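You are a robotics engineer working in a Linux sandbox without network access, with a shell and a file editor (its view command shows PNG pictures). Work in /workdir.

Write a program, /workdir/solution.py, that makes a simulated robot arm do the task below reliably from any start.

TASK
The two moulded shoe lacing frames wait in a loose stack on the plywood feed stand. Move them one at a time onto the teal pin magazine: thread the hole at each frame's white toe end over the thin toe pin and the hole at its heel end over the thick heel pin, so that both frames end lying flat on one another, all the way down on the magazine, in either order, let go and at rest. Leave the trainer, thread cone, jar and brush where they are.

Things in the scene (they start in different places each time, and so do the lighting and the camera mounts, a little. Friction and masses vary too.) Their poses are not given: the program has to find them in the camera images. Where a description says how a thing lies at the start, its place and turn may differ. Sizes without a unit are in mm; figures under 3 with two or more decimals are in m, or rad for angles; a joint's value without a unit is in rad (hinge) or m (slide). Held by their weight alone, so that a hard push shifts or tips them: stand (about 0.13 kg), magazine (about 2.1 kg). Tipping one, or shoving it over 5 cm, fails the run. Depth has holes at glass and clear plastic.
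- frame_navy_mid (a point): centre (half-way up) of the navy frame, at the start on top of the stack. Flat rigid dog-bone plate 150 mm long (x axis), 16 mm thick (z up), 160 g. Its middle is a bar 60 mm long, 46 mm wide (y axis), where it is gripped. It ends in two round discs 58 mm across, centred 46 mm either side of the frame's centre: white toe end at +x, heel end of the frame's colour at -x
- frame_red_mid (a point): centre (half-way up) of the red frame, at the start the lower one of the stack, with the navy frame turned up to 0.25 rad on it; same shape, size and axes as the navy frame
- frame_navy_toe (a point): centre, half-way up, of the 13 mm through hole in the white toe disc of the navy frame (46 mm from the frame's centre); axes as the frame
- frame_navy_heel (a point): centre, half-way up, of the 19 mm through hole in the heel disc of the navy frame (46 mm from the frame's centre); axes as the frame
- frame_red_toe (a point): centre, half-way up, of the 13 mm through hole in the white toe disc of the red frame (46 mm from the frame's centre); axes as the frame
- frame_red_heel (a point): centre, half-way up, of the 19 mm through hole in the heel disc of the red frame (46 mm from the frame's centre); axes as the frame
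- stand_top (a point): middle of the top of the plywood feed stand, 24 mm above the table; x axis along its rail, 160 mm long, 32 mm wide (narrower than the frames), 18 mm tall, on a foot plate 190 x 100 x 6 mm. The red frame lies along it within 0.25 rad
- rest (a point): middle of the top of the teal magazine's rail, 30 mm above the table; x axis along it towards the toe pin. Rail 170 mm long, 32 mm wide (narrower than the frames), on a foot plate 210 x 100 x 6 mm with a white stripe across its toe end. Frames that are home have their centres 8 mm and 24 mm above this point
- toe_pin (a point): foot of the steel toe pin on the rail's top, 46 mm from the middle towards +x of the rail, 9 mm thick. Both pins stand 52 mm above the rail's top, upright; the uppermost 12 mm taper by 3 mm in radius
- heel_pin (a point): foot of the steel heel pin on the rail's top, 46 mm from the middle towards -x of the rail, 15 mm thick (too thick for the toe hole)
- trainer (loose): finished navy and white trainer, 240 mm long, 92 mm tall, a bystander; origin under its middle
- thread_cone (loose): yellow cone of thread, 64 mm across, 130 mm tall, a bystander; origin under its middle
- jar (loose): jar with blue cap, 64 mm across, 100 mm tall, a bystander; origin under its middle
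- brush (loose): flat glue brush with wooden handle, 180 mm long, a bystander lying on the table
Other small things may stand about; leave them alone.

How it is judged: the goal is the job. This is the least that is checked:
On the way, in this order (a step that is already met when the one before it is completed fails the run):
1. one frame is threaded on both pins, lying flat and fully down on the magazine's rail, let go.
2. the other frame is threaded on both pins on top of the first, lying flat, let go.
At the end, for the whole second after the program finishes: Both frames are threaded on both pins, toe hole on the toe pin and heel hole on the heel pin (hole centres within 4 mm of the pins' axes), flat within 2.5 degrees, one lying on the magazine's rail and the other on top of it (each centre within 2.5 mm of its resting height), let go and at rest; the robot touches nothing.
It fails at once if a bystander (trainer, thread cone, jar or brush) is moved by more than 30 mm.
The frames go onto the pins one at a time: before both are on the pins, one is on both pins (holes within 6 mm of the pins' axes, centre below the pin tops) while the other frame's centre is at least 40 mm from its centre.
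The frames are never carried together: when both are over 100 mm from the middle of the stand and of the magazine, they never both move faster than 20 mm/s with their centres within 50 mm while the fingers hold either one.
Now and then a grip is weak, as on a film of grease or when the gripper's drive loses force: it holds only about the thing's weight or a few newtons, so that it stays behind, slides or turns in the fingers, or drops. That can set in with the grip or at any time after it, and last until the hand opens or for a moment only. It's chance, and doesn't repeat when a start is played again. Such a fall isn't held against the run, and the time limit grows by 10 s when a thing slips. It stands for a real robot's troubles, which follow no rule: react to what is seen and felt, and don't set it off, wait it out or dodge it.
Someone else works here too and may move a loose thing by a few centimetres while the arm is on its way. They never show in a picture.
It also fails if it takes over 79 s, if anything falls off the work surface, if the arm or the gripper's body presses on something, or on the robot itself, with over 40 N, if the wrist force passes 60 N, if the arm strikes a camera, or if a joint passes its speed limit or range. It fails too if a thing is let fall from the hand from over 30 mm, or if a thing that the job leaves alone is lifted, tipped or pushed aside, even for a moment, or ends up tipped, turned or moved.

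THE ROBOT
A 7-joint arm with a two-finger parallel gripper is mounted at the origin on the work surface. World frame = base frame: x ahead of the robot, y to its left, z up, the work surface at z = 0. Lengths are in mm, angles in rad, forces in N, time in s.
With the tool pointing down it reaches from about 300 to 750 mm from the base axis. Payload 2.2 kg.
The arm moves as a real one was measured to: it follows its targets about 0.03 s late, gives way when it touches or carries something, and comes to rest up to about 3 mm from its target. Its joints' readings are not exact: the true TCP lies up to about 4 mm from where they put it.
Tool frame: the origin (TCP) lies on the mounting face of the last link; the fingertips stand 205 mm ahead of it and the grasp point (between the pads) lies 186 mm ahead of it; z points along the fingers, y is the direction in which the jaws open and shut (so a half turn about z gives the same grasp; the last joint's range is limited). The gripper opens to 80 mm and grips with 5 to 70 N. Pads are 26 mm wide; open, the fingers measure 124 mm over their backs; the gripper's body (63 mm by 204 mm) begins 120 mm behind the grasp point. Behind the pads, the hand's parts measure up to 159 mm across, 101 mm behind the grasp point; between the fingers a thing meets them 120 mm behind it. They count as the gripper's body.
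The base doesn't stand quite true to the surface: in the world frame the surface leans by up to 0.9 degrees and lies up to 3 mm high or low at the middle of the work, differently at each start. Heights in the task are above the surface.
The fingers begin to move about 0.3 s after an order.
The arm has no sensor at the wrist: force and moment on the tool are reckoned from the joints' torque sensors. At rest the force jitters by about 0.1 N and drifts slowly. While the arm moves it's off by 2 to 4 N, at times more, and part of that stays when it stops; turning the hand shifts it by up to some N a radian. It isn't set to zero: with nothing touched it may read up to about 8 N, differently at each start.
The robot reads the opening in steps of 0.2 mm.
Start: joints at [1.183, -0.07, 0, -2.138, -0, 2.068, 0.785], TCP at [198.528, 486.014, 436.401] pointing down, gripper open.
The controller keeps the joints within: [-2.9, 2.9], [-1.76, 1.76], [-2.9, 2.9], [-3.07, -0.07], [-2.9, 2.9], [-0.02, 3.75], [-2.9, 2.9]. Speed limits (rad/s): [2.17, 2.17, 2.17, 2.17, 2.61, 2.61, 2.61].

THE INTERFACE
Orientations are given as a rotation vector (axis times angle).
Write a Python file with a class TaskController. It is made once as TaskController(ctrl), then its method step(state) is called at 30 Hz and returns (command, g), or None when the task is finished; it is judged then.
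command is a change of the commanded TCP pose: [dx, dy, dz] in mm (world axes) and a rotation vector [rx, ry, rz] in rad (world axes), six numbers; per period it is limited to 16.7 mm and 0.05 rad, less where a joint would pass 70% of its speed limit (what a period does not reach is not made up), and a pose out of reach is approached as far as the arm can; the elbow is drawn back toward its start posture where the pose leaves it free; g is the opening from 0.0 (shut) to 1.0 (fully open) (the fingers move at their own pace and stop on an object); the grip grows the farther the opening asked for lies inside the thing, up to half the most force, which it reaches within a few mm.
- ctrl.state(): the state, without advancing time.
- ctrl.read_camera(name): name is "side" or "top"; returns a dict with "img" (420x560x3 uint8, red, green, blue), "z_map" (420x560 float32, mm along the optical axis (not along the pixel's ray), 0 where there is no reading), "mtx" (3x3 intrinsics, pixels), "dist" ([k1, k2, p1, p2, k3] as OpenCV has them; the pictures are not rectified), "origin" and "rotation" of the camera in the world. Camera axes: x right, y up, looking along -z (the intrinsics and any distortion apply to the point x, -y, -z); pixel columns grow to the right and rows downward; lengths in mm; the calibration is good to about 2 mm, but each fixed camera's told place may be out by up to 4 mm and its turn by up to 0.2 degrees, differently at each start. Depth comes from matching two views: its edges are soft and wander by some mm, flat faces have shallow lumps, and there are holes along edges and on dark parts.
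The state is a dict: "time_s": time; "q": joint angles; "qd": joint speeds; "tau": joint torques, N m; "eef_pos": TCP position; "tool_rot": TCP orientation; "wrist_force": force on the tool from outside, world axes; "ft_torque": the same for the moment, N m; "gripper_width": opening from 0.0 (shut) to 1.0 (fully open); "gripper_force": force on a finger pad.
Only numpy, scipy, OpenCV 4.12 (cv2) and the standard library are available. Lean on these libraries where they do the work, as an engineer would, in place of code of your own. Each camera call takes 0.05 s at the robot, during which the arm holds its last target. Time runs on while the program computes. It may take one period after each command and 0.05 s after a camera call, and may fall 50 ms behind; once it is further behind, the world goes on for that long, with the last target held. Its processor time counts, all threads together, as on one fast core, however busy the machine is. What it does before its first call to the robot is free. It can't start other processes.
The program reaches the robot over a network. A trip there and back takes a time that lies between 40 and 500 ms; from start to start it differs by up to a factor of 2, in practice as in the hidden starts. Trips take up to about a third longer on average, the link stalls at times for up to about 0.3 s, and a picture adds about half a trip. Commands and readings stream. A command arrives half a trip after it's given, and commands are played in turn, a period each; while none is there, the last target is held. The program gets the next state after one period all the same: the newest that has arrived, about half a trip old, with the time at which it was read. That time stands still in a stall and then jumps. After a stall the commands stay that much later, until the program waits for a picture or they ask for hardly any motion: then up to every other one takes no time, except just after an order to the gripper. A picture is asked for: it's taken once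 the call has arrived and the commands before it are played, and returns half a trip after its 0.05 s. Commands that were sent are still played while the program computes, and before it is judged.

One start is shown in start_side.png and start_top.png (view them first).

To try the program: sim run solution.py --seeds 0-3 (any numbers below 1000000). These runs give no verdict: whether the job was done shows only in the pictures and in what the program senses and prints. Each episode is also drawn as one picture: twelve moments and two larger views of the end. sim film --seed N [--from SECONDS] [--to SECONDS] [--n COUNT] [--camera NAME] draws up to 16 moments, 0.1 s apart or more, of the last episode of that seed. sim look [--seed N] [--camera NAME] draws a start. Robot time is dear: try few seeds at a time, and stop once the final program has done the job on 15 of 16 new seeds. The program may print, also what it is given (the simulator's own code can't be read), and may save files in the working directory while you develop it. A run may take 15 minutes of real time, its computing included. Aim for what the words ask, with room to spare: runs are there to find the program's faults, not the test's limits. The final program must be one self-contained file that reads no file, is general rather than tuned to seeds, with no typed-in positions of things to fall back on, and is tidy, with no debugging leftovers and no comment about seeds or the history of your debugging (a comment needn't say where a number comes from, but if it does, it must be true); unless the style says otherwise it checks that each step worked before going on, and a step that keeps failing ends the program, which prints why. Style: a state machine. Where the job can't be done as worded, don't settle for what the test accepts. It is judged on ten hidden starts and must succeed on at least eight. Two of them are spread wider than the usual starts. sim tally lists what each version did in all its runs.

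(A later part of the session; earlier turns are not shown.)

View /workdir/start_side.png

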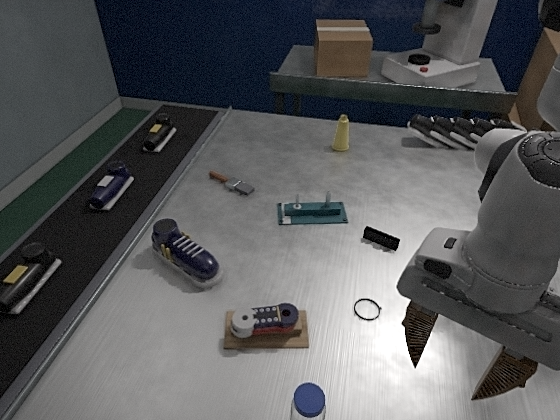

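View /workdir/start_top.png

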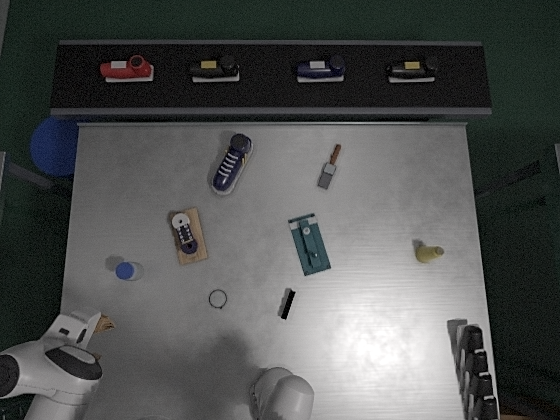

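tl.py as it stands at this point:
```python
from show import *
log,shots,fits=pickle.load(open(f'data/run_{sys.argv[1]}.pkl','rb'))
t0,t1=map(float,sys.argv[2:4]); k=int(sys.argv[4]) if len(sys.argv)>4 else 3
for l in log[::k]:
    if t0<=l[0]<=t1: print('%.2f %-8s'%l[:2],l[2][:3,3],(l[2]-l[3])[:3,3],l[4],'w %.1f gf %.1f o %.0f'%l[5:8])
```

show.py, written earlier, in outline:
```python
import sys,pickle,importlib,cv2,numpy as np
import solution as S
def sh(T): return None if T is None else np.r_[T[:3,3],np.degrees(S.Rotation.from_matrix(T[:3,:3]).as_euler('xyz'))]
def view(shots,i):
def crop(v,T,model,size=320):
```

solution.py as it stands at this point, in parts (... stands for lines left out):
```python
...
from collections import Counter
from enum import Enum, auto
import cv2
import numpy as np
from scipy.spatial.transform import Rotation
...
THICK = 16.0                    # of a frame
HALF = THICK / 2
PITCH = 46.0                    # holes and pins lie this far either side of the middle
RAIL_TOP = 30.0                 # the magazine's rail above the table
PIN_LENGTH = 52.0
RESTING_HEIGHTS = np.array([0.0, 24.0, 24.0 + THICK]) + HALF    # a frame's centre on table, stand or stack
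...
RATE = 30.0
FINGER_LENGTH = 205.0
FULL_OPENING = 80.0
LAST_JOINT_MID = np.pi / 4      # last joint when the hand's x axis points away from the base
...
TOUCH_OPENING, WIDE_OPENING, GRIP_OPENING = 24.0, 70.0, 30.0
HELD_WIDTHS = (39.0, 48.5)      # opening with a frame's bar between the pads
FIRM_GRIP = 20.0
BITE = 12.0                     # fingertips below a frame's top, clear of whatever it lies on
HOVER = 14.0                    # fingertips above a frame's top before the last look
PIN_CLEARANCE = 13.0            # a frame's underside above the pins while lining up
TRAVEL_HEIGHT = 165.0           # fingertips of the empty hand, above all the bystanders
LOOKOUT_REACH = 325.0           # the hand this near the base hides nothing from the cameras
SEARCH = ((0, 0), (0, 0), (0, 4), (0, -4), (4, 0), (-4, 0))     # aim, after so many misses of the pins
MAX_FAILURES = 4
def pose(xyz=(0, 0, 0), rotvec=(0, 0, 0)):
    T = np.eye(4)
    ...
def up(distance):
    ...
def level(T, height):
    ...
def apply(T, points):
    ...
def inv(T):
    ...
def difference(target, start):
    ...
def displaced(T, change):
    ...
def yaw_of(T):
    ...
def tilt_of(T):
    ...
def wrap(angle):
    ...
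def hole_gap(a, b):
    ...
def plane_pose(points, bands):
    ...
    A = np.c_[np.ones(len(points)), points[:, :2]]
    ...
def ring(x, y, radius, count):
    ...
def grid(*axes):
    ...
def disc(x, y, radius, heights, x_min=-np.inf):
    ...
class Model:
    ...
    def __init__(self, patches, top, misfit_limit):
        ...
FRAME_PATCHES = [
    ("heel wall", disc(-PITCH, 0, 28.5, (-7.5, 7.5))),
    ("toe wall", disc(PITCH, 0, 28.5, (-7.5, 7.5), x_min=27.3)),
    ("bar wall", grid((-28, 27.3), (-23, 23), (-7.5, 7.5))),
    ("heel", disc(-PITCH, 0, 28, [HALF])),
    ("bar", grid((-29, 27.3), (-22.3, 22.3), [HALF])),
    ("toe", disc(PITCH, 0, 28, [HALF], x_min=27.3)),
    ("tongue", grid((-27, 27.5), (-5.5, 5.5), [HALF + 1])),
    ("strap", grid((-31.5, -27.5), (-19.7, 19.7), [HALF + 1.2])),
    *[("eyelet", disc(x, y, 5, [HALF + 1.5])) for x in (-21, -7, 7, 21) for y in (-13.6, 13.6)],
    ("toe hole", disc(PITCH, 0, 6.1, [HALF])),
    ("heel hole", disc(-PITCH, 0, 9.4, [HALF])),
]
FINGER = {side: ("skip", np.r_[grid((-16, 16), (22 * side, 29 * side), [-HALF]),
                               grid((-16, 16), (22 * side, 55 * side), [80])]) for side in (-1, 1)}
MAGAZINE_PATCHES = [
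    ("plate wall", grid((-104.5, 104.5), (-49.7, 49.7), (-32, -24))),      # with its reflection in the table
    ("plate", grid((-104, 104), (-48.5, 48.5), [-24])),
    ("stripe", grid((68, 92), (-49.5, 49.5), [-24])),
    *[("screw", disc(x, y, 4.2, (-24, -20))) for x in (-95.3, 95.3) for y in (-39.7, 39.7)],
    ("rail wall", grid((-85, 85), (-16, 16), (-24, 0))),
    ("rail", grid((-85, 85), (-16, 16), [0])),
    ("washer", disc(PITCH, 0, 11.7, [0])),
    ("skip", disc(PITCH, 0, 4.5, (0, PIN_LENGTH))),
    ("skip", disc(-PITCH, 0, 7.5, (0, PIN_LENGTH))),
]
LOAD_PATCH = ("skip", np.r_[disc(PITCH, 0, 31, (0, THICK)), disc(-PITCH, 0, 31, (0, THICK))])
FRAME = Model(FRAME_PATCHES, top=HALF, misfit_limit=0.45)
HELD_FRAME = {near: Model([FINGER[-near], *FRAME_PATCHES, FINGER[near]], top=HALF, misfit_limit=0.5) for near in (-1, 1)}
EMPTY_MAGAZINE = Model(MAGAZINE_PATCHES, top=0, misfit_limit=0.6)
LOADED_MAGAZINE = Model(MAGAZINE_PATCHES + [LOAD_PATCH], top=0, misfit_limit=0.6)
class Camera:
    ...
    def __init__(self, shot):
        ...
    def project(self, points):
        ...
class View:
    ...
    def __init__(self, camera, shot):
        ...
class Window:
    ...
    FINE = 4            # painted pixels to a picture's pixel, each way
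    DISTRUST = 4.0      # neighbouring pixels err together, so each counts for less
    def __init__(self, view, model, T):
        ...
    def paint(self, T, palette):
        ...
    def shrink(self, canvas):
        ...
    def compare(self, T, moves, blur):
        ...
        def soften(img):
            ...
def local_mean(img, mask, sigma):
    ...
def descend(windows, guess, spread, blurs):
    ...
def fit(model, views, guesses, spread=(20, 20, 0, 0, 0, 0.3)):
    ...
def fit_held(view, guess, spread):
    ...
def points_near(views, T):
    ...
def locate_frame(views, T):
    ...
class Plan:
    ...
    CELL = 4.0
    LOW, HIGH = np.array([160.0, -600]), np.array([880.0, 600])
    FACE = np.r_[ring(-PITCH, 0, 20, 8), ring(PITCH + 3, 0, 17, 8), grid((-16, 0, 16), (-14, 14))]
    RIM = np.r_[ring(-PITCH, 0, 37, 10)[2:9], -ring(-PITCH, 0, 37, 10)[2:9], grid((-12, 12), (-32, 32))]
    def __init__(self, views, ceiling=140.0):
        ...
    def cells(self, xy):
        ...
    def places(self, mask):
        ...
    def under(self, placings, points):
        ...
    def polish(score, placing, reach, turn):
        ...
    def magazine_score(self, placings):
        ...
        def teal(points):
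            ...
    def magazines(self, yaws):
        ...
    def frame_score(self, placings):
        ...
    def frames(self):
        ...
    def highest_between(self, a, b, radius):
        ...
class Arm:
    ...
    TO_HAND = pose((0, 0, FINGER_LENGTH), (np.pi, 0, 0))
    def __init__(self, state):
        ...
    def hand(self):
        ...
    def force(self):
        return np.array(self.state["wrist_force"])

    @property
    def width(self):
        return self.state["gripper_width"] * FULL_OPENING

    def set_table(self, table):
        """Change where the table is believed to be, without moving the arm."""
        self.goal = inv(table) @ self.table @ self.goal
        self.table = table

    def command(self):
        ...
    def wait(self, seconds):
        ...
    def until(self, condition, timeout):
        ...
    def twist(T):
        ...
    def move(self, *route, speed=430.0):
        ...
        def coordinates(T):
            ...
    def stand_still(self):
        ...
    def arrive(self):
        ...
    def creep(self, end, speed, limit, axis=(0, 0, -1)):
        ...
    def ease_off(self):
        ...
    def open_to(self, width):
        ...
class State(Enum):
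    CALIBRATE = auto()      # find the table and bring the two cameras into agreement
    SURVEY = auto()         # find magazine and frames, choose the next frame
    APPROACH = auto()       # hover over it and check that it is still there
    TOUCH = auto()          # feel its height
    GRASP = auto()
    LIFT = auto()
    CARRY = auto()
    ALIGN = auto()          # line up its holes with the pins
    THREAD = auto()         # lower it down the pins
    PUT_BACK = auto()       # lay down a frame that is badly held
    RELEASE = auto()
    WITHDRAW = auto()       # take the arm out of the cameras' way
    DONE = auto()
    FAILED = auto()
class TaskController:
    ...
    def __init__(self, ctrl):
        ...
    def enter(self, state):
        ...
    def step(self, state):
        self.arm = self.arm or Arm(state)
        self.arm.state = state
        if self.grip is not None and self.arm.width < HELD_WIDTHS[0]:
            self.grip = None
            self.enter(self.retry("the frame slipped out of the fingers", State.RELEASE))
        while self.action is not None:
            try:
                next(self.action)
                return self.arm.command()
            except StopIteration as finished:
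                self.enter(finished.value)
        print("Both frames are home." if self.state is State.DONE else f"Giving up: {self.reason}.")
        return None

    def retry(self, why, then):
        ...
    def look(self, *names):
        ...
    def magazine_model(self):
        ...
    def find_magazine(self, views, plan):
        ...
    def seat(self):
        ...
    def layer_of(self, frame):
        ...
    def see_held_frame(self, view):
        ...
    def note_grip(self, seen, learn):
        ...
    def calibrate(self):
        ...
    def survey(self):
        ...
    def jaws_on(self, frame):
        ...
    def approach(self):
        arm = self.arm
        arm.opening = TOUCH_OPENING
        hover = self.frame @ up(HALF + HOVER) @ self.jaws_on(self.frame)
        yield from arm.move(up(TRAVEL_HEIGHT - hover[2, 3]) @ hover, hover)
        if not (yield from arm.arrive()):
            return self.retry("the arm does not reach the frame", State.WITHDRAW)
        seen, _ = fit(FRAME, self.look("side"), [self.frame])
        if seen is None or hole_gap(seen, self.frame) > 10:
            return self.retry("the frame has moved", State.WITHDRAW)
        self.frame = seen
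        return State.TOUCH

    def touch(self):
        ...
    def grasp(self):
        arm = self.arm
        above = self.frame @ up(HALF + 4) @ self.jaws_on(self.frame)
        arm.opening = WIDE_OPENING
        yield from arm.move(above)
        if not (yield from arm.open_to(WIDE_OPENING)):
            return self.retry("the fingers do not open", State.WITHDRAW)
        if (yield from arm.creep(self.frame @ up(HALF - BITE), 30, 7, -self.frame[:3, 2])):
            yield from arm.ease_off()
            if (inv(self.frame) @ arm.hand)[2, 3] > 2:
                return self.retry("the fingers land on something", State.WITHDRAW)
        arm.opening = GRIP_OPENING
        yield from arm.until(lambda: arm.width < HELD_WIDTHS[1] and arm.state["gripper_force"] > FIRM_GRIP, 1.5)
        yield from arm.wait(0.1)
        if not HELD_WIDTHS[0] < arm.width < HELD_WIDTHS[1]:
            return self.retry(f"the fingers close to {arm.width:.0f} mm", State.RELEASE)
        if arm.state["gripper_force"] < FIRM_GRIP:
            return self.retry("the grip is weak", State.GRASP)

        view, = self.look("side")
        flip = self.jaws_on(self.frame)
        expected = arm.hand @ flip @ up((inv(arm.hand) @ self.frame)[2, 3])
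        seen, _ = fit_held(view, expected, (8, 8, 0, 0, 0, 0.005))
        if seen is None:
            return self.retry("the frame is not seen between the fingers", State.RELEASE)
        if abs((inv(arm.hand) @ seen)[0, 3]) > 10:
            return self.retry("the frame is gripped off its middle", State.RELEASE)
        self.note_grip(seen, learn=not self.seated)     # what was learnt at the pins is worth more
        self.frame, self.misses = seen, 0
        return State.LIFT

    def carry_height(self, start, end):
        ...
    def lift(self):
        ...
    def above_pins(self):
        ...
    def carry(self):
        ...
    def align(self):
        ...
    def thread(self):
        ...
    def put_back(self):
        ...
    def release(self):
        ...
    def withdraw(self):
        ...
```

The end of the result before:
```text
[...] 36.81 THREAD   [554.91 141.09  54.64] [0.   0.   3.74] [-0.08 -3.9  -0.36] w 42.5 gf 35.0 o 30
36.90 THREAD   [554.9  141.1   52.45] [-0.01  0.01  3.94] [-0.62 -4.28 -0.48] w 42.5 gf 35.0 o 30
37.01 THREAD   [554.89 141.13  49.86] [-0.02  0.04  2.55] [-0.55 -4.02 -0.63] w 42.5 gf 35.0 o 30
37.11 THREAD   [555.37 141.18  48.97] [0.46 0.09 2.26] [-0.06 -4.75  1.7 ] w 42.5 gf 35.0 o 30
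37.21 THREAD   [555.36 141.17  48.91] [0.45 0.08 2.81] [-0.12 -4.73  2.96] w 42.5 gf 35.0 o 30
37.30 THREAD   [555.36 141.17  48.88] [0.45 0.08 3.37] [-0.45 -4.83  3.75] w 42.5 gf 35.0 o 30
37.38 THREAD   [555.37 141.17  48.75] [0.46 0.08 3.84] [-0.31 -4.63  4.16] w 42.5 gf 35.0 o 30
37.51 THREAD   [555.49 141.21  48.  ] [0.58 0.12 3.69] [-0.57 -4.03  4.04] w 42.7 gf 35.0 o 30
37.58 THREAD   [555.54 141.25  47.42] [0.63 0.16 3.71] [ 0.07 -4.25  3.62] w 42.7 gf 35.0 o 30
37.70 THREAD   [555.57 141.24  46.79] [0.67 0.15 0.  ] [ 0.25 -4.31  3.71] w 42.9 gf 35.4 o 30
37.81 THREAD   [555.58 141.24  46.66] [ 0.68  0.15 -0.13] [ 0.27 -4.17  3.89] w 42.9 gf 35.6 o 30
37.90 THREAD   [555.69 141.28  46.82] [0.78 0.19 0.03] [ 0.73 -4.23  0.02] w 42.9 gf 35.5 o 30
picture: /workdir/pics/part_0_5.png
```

```bash
cd /workdir; python3 - <<'E'
s=open('solution.py').read()
def rep(a,b,cnt=1):
    global s
    assert s.count(a)>=1,a
    s=s.replace(a,b)
rep('''        arm = self.arm
        if (yield from arm.creep(up(8) @ arm.hand, 40, 16, (0, 0, 1))):
            yield from arm.ease_off()
            return self.retry("the frame is stuck", State.RELEASE)
''','''        arm = self.arm
        start = arm.hand
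        if arm.grips_firmly and (yield from arm.creep(up(6) @ start, 40, 16, (0, 0, 1))):
            yield from arm.ease_off()
            return self.retry("the frame is stuck", State.RELEASE)
        if not arm.grips_firmly:
            yield from arm.creep(start, 30, 5)
            self.grip = None
            return self.retry("the grip has weakened", State.GRASP)
''')
rep('''    def set_table(''','''    @property
    def grips_firmly(self):
        return self.state["gripper_force"] > FIRM_GRIP

    def set_table(''')
rep('arm.width < HELD_WIDTHS[1] and arm.state["gripper_force"] > FIRM_GRIP','arm.width < HELD_WIDTHS[1] and arm.grips_firmly')
rep('if arm.state["gripper_force"] < FIRM_GRIP:','if not arm.grips_firmly:')
rep('''        arm.opening = WIDE_OPENING
        yield from arm.move(above)
''','''        if arm.width > HELD_WIDTHS[0]:      # gripping anew: let go before rising
            yield from arm.open_to(WIDE_OPENING)
        arm.opening = WIDE_OPENING
        yield from arm.move(above)
''')
open('solution.py','w').write(s)
E
cat > drop_tail.py <<'E'
_TD=TaskController
class TaskController(_TD):
    left=0; done=False
    def step(s,st):
        r=super().step(st)
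        if r is None: return r
        if not hasattr(s,'plan_'):
            f='/workdir/data/dropq.txt'; L=open(f).read().split('\n'); open(f,'w').write('\n'.join(L[1:])); s.plan_=eval(L[0]); print('DROP PLAN',s.plan_)
        n,state,frac=s.plan_
        if not s.done and s.seated==n and s.state.name==state and s.grip is not None:
            a,b,c=s.frame[:2,3],s.magazine[:2,3],s.arm.goal[:2,3]
            if state!='CARRY' or np.linalg.norm(c-a)/np.linalg.norm(b-a)>=frac: s.done=True; s.left=8; print('%.1f forced drop'%st['time_s'])
        if s.left: s.left-=1; return r[0],0.62
        return r
E
printf '(0,"CARRY",0.0)\n(0,"CARRY",0.05)\n(1,"CARRY",0.25)\n(1,"CARRY",0.55)\n' > data/dropq.txt
cat solution.py dbg_tail.py drop_tail.py > drop.py; for s in 10 11 12 13; do sim run drop.py --seeds $s; done
```

```text
seed 10: ran (54.99 s, 5.45 s of it while the program computed)
  peaks (forces smoothed over 0.04 s; joint_speed as a share of its limit): {'wrist_N': 8.44, 'joint_speed': 0.61}
  printed:
    DROP PLAN (0, 'CARRY', 0.0)
    1.2 frame [621.4  246.11  48.     0.     0.   -28.22] mag [ 552.19 -152.98   30.      0.      0.     19.36]
    11.6 forced drop
    12.6 s, CARRY: the frame slipped out of the fingers
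    15.9 frame [616.5  242.05  32.     0.     0.   -17.55] mag [ 552.09 -153.04   30.      0.      0.     19.39]
        held ALIGN [-2.31 -1.24  0.    0.    0.    0.01] 0.23 0.23
        held THREAD [-0.02 -0.31  0.    0.    0.    0.05] 0.25 0.25
    31.7 release at [ 0.64 -0.42  0.47  0.07 -0.1  -0.01]
        layer 1 [ 0.54  0.05  8.13 -1.02 -0.04  1.16]
    34.8 frame [572.82 119.42   8.     0.     0.   -34.26] mag [ 552.16 -153.35   30.      0.      0.     19.17]
        held ALIGN [-2.75 -0.55  0.    0.    0.    0.06] 0.28 0.28
        held THREAD [0.7  0.45 0.   0.   0.   0.08] 0.32 0.31
    49.6 release at [ 0.64 -0.46  0.32  0.04 -0.13 -0.04]
        layer 2 [ 0.92 -0.19 23.51 -1.72 -0.59  1.01]
    Both frames are home.
    KEY 95528 worst misfits {'FRAME': 0.35, 'EMPTY_MAGAZINE': 0.25, 'LOADED_MAGAZINE': 0.24} best rejected 0.67
seed 10 drawn, picture: /workdir/pics/film_19_10.png
1 run
seed 11: ran (54.28 s, 5.31 s of it while the program computed)
  peaks (forces smoothed over 0.04 s; joint_speed as a share of its limit): {'wrist_N': 9.7, 'joint_speed': 0.51}
  printed:
    DROP PLAN (0, 'CARRY', 0.05)
    1.0 frame [560.14 122.41  48.     0.     0.   -18.17] mag [ 565.43 -216.64   30.      0.      0.    -21.16]
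    11.5 forced drop
    12.3 s, CARRY: the frame slipped out of the fingers
    15.5 frame [563.84 124.35  32.     0.     0.   -22.99] mag [ 565.52 -216.6    30.      0.      0.    -21.19]
        held ALIGN [-0.72 -1.63  0.   -0.    0.    0.06] 0.32 0.32
        held THREAD [-0.42  0.61  0.   -0.    0.    0.03] 0.22 0.22
    31.2 release at [ 0.68  0.03 -0.17  0.07 -0.01 -0.  ]
        layer 1 [0.11 0.42 7.65 2.24 0.21 0.  ]
    34.4 frame [561.51   9.27   8.     0.     0.   -19.15] mag [ 565.92 -216.67   30.      0.      0.    -21.18]
        held ALIGN [-0.44  0.39  0.    0.    0.    0.04] 0.24 0.23
        held THREAD [-0.75  0.66  0.   -0.    0.   -0.03] 0.23 0.23
    48.8 release at [ 0.66 -0.   -0.23  0.07 -0.02 -0.  ]
        layer 2 [-0.24 -0.26 23.75  0.98 -0.04 -0.19]
    Both frames are home.
    KEY 71135 worst misfits {'FRAME': 0.25, 'EMPTY_MAGAZINE': 0.37, 'LOADED_MAGAZINE': 0.41} best rejected 0.58
seed 11 drawn, picture: /workdir/pics/film_20_11.png
1 run
seed 12: ran (72.88 s, 6.64 s of it while the program computed)
  peaks (forces smoothed over 0.04 s; joint_speed as a share of its limit): {'wrist_N': 11.13, 'joint_speed': 0.47}
  printed:
    DROP PLAN (1, 'CARRY', 0.25)
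    1.2 frame [ 455.38 -303.92   48.      0.      0.    -30.84] mag [441.26 168.22  30.     0.     0.   -22.08]
        held ALIGN [ 1.09 -1.   -0.   -0.    0.   -0.16] 0.40 0.41
        held THREAD [-0.33  1.11 -0.    0.    0.   -0.14] 0.21 0.20
    20.1 release at [ 1.4  -0.41 -0.3  -0.09 -0.12 -0.03]
        layer 1 [-0.36 -0.15  8.48 -1.86  0.29  0.48]
    22.9 frame [ 458.2  -304.65   32.      0.      0.    -29.64] mag [441.54 169.38  30.     0.     0.   -22.4 ]
    32.2 s, LIFT: the grip has weakened
    34.9 s, GRASP: the fingers close to 30 mm
        layer 1 [-0.47  0.78  8.63  0.35  0.73  0.07]
    38.5 frame [ 459.59 -304.3    32.      0.      0.    -29.82] mag [441.32 168.76  30.     0.     0.   -22.22]
    49.0 forced drop
    49.9 s, CARRY: the frame slipped out of the fingers
        layer 1 [-0.41  0.27  8.33 -0.52  0.08  0.38]
    52.7 frame [449.11 -51.95   8.     0.     0.   -23.34] mag [441.47 169.01  30.     0.     0.   -22.32]
        held ALIGN [-0.35  0.17  0.    0.    0.   -0.21] 0.42 0.44
        held THREAD [-0.34  1.09 -0.    0.    0.   -0.18] 0.19 0.21
    67.6 release at [ 1.3  -0.67 -0.32 -0.08 -0.17 -0.02]
        layer 2 [-0.53 -0.09 23.93 -0.16 -0.06  0.07]
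    Both frames are home.
    KEY 45577 worst misfits {'FRAME': 0.25, 'EMPTY_MAGAZINE': 0.38, 'LOADED_MAGAZINE': 0.28} best rejected 0.64
seed 12 drawn, picture: /workdir/pics/film_21_12.png
1 run
seed 13: ran (63.1 s, 8.16 s of it while the program computed)
  peaks (forces smoothed over 0.04 s; joint_speed as a share of its limit): {'wrist_N': 10.92, 'joint_speed': 0.53}; upsets: ['magazine was moved 32 mm at 13.6 s']
  printed:
    DROP PLAN (1, 'CARRY', 0.55)
    1.0 frame [ 523.83 -149.62   48.      0.      0.    -24.8 ] mag [618.31 229.51  30.     0.     0.   -28.53]
        held ALIGN [ 0.73 -0.28  0.    0.    0.   -0.04] 0.12 0.12
        held ALIGN [ 0.04  0.17  0.    0.    0.   -0.04] 0.13 0.13
        held THREAD [ 0.1   0.17  0.    0.    0.   -0.12] 0.11 0.26
    21.2 release at [ 0.47  0.52  0.4  -0.02 -0.08 -0.11]
        layer 1 [ 0.73  0.43  7.88 -1.26  0.23 -0.37]
    24.7 frame [ 523.55 -151.94   32.      0.      0.    -25.82] mag [600.77 202.32  30.     0.     0.   -28.74]
    34.9 forced drop
    35.8 s, CARRY: the frame slipped out of the fingers
        layer 1 [-1.81  2.78  8.14 -1.8   0.22 -0.28]
    39.1 frame [560.62  87.89   8.     0.     0.     4.63] mag [601.01 202.23  30.     0.     0.   -28.82]
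        held ALIGN [ 0.39 -0.44  0.    0.    0.   -0.02] 0.18 0.18
        held THREAD [ 0.78 -0.37 -0.   -0.    0.    0.1 ] 0.21 0.21
    53.2 release at [ 0.36  0.5  -1.1   0.06 -0.01 -0.05]
    56.5 s, SURVEY: no loose frame is found
    58.1 s, SURVEY: no loose frame is found
    59.5 s, SURVEY: no loose frame is found
    60.7 s, SURVEY: no loose frame is found
    Giving up: SURVEY failed 4 times, last because no loose frame is found.
    KEY 63512 worst misfits {'FRAME': 0.17, 'EMPTY_MAGAZINE': 0.52, 'LOADED_MAGAZINE': 0.14} best rejected 0.56
seed 13 drawn, picture: /workdir/pics/film_22_13.png
1 run
```

View /workdir/pics/film_22_13.png

```bash
cd /workdir; python3 tl.py 45577 31.2 35.2 3; cat > t15.py <<'E'
from show import *
log,shots,fits=pickle.load(open(f'data/run_{sys.argv[1]}.pkl','rb')); ims=[]
M=[f[4] for f in fits if 'MAG' in f[0] and f[4] is not None][-1]
de=S.fit
def f2(m,v,g,*a):
    r=de(m,v,g,*a); print('      fit',sh(g[0]),sh(r[0]),r[1]); return r
S.fit=f2
for t in map(float,sys.argv[2:]):
    i=int(np.argmin([abs(s[4]-t)+99*(s[1]=='top' or s[0]!='SURVEY') for s in shots])); V=[view(shots,i),view(shots,i+1)]
    p=S.Plan(V); print(t)
    for r in p.frames():
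        print('  rough',sh(r),p.frame_score(np.array([[r[0,3],r[1,3],S.yaw_of(r)]]))); T=S.locate_frame(V,r)
        ims+=[crop(v,r if T is None else T,S.FRAME) for v in V]
    ci,cj=p.cells(M[:2,3]); im=np.dstack([p.teal,p.white&(p.height>8),p.heel]).astype(np.uint8)*200; im[np.isnan(p.height)]=60
    ims+=[crop(v,M,S.EMPTY_MAGAZINE) for v in V]+[cv2.resize(im[ci-40:ci+40,cj-40:cj+40][::-1,::-1],(320,320),interpolation=0)]
sheet(ims)
E
python3 t15.py 63512 56
```

View /workdir/a.png

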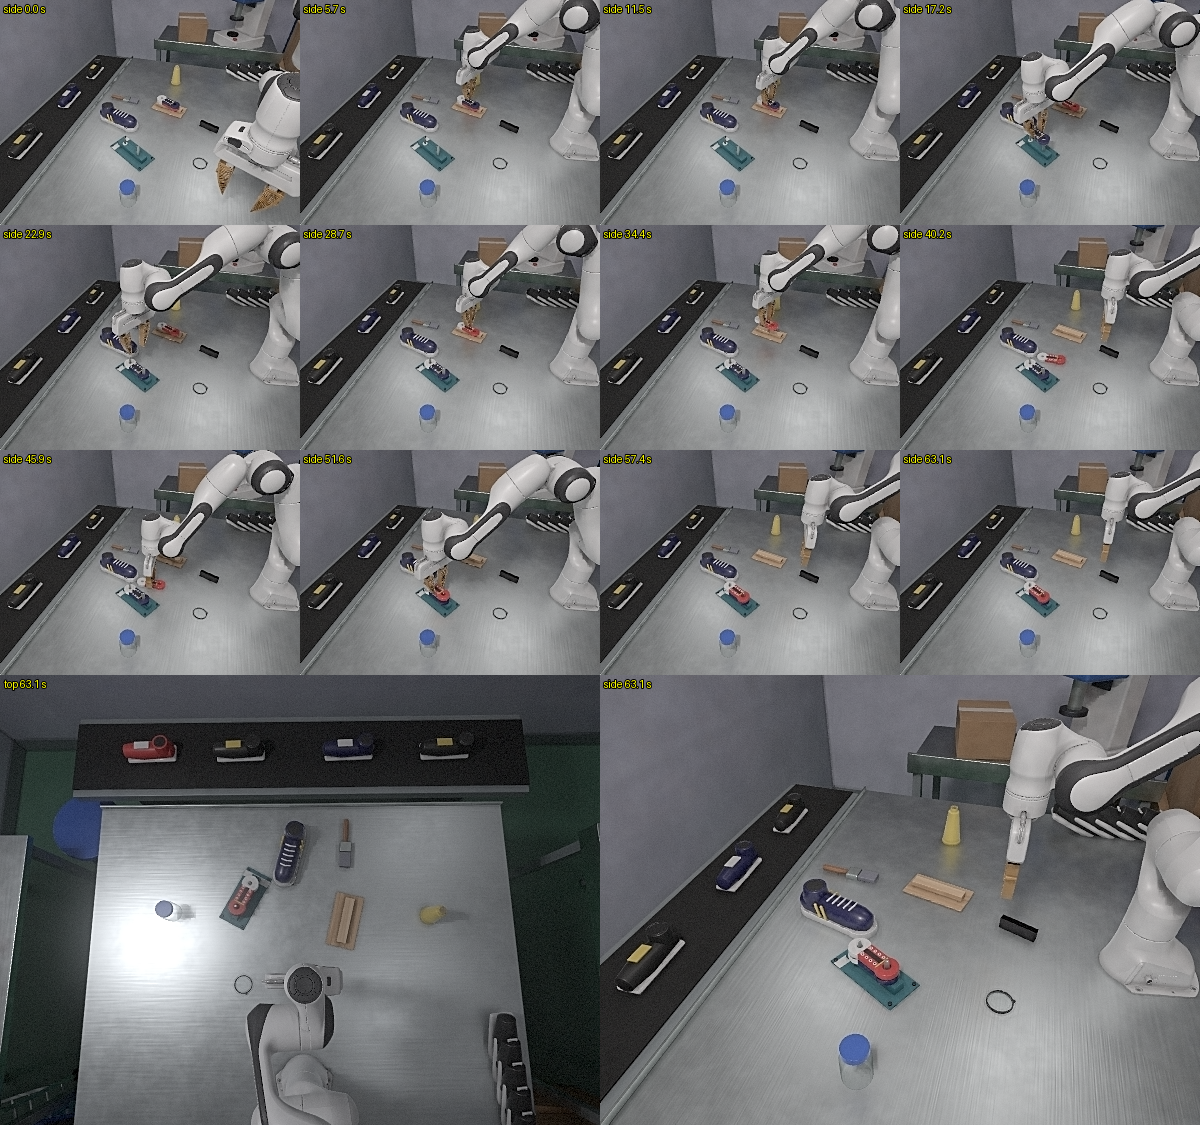

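```text
31.21 GRASP    [ 461.77 -304.38   26.02] [-0.21  0.1   0.62] [ 1.67  4.99 -0.35] w 70.1 gf 0.0 o 30
31.29 GRASP    [ 461.78 -304.36   26.  ] [-0.2   0.13  0.6 ] [ 1.45  5.01 -0.49] w 70.1 gf 0.0 o 30
31.41 GRASP    [ 461.78 -304.35   26.  ] [-0.2   0.13  0.6 ] [ 1.53  5.07 -0.26] w 65.9 gf 0.0 o 30
31.42 GRASP    [ 461.78 -304.36   25.99] [-0.2   0.12  0.59] [ 1.67  5.   -0.3 ] w 65.3 gf 0.0 o 30
31.60 GRASP    [ 461.74 -304.4    25.97] [-0.24  0.08  0.57] [ 1.37  4.5  -0.43] w 47.8 gf 0.1 o 30
31.71 GRASP    [ 461.69 -304.5    25.97] [-0.29 -0.02  0.57] [1.45 4.88 0.04] w 43.4 gf 35.0 o 30
32.28 GRASP    [ 461.72 -304.48   25.95] [-0.26  0.01  0.55] [1.39 4.86 0.33] w 44.4 gf 10.8 o 70
32.38 GRASP    [ 461.71 -304.48   25.94] [-0.27  0.01  0.54] [1.39 4.75 0.2 ] w 44.4 gf 10.8 o 70
32.45 GRASP    [ 461.73 -304.48   25.95] [-0.25  0.01  0.55] [1.5  4.75 0.36] w 44.4 gf 10.8 o 70
32.58 GRASP    [ 461.72 -304.48   25.94] [-0.26  0.01  0.54] [1.55 5.04 0.21] w 44.4 gf 10.8 o 70
32.58 GRASP    [ 461.73 -304.46   25.94] [-0.25  0.02  0.54] [1.43 5.04 0.24] w 44.4 gf 10.8 o 70
32.78 GRASP    [ 461.8  -304.41   25.94] [-0.19  0.07  0.54] [ 1.61  4.76 -0.25] w 54.4 gf 0.0 o 70
32.88 GRASP    [ 461.82 -304.35   25.93] [-0.17  0.13  0.53] [ 1.49  4.89 -0.56] w 64.2 gf 0.0 o 70
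32.97 GRASP    [ 461.82 -304.35   25.93] [-0.4   0.04 -2.57] [ 1.51  4.87 -0.65] w 68.9 gf 0.0 o 70
33.08 GRASP    [ 461.78 -304.4    25.93] [-0.99 -0.23 -9.82] [ 1.46  4.5  -0.37] w 69.9 gf 0.0 o 70
33.17 GRASP    [ 461.77 -304.4    25.91] [ -1.51  -0.42 -16.38] [ 1.67  4.65 -0.75] w 70.1 gf 0.0 o 70
33.28 GRASP    [ 462.54 -304.75   26.74] [ -0.87  -0.83 -17.26] [ 1.45  4.71 -2.36] w 70.1 gf 0.0 o 70
33.38 GRASP    [ 464.05 -305.25   31.94] [  0.64  -1.33 -12.06] [ 2.39  4.87 -2.21] w 70.1 gf 0.0 o 30
33.47 GRASP    [ 464.55 -304.78   40.99] [ 1.14 -0.86 -3.01] [2.09 3.81 0.02] w 70.1 gf 0.0 o 30
33.58 GRASP    [ 464.28 -304.18   47.06] [ 0.87 -0.26  3.06] [ 2.63  4.29 -0.76] w 70.1 gf 0.0 o 30
33.67 GRASP    [ 463.25 -303.77   45.11] [-0.17  0.15  1.11] [ 2.29  4.08 -1.72] w 70.1 gf 0.0 o 30
33.78 GRASP    [ 463.18 -303.89   43.77] [-0.23  0.03 -0.23] [ 3.32  4.45 -1.56] w 70.1 gf 0.0 o 30
33.88 GRASP    [ 463.52 -303.99   43.94] [ 0.11 -0.07 -0.07] [ 3.28  4.23 -1.06] w 69.7 gf 0.0 o 30
33.97 GRASP    [ 463.55 -303.95   43.94] [ 0.14 -0.03 -0.06] [ 2.97  4.3  -0.93] w 63.1 gf 0.0 o 30
34.08 GRASP    [ 463.52 -303.99   43.93] [ 0.11 -0.07 -0.07] [ 3.19  4.14 -0.84] w 51.9 gf 0.0 o 30
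34.17 GRASP    [ 463.52 -303.99   43.93] [ 0.11 -0.07 -0.07] [ 3.02  4.26 -1.07] w 42.9 gf 0.0 o 30
34.28 GRASP    [ 463.53 -303.97   43.92] [ 0.12 -0.04 -0.08] [ 3.06  4.33 -0.99] w 32.7 gf 0.0 o 30
34.38 GRASP    [ 463.53 -303.96   43.92] [ 0.12 -0.04 -0.08] [ 3.05  4.29 -0.85] w 30.4 gf 0.0 o 30
34.47 GRASP    [ 463.51 -303.97   43.91] [ 0.1  -0.05 -0.09] [ 3.03  4.16 -0.88] w 30.0 gf 0.0 o 30
34.58 GRASP    [ 463.52 -303.97   43.91] [ 0.11 -0.04 -0.09] [ 3.04  4.12 -1.03] w 30.0 gf 0.0 o 30
34.67 GRASP    [ 463.52 -303.97   43.91] [ 0.11 -0.05 -0.09] [ 2.85  4.27 -1.04] w 30.0 gf 0.0 o 30
34.77 GRASP    [ 463.51 -303.99   43.91] [ 0.09 -0.06 -0.09] [ 3.29  4.   -1.06] w 30.0 gf 0.0 o 30
34.86 GRASP    [ 463.51 -303.99   43.92] [ 0.1  -0.07 -0.08] [ 2.96  4.18 -0.96] w 30.0 gf 0.0 o 30
34.98 RELEASE  [ 463.53 -303.96   43.92] [ 0.11 -0.03 -0.09] [ 3.14  4.05 -0.72] w 30.0 gf 0.0 o 70
35.08 RELEASE  [ 463.53 -303.96   43.91] [ 0.12 -0.04 -0.09] [ 3.27  4.07 -0.83] w 30.0 gf 0.0 o 70
35.15 RELEASE  [ 463.51 -303.98   43.91] [ 0.09 -0.06 -0.09] [ 3.27  4.18 -1.05] w 30.0 gf 0.0 o 70
56.0
  rough [719.53  58.17  62.18  -5.34  -1.8  -14.42] [0.81]
      fit [719.46  57.46  61.99 -10.25  -2.53 -14.32] None 0.7611880560135498
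  rough [784.92  37.    71.14   0.5   11.07 165.63] [0.73]
      fit [785.14  36.92  71.81   0.74  13.64 165.66] None 0.6410890646745615
  rough [734.55  44.96  63.67 -12.39   5.47 167.28] [0.7]
      fit [734.33  45.39  62.81 -13.68   2.72 167.92] None 0.5670298421023117
  rough [756.65  55.73  60.84 -28.78  -2.53 -15.58] [0.56]
      fit [756.39  55.57  60.67 -29.62  -1.14 -16.35] None 0.7399522703420847
```

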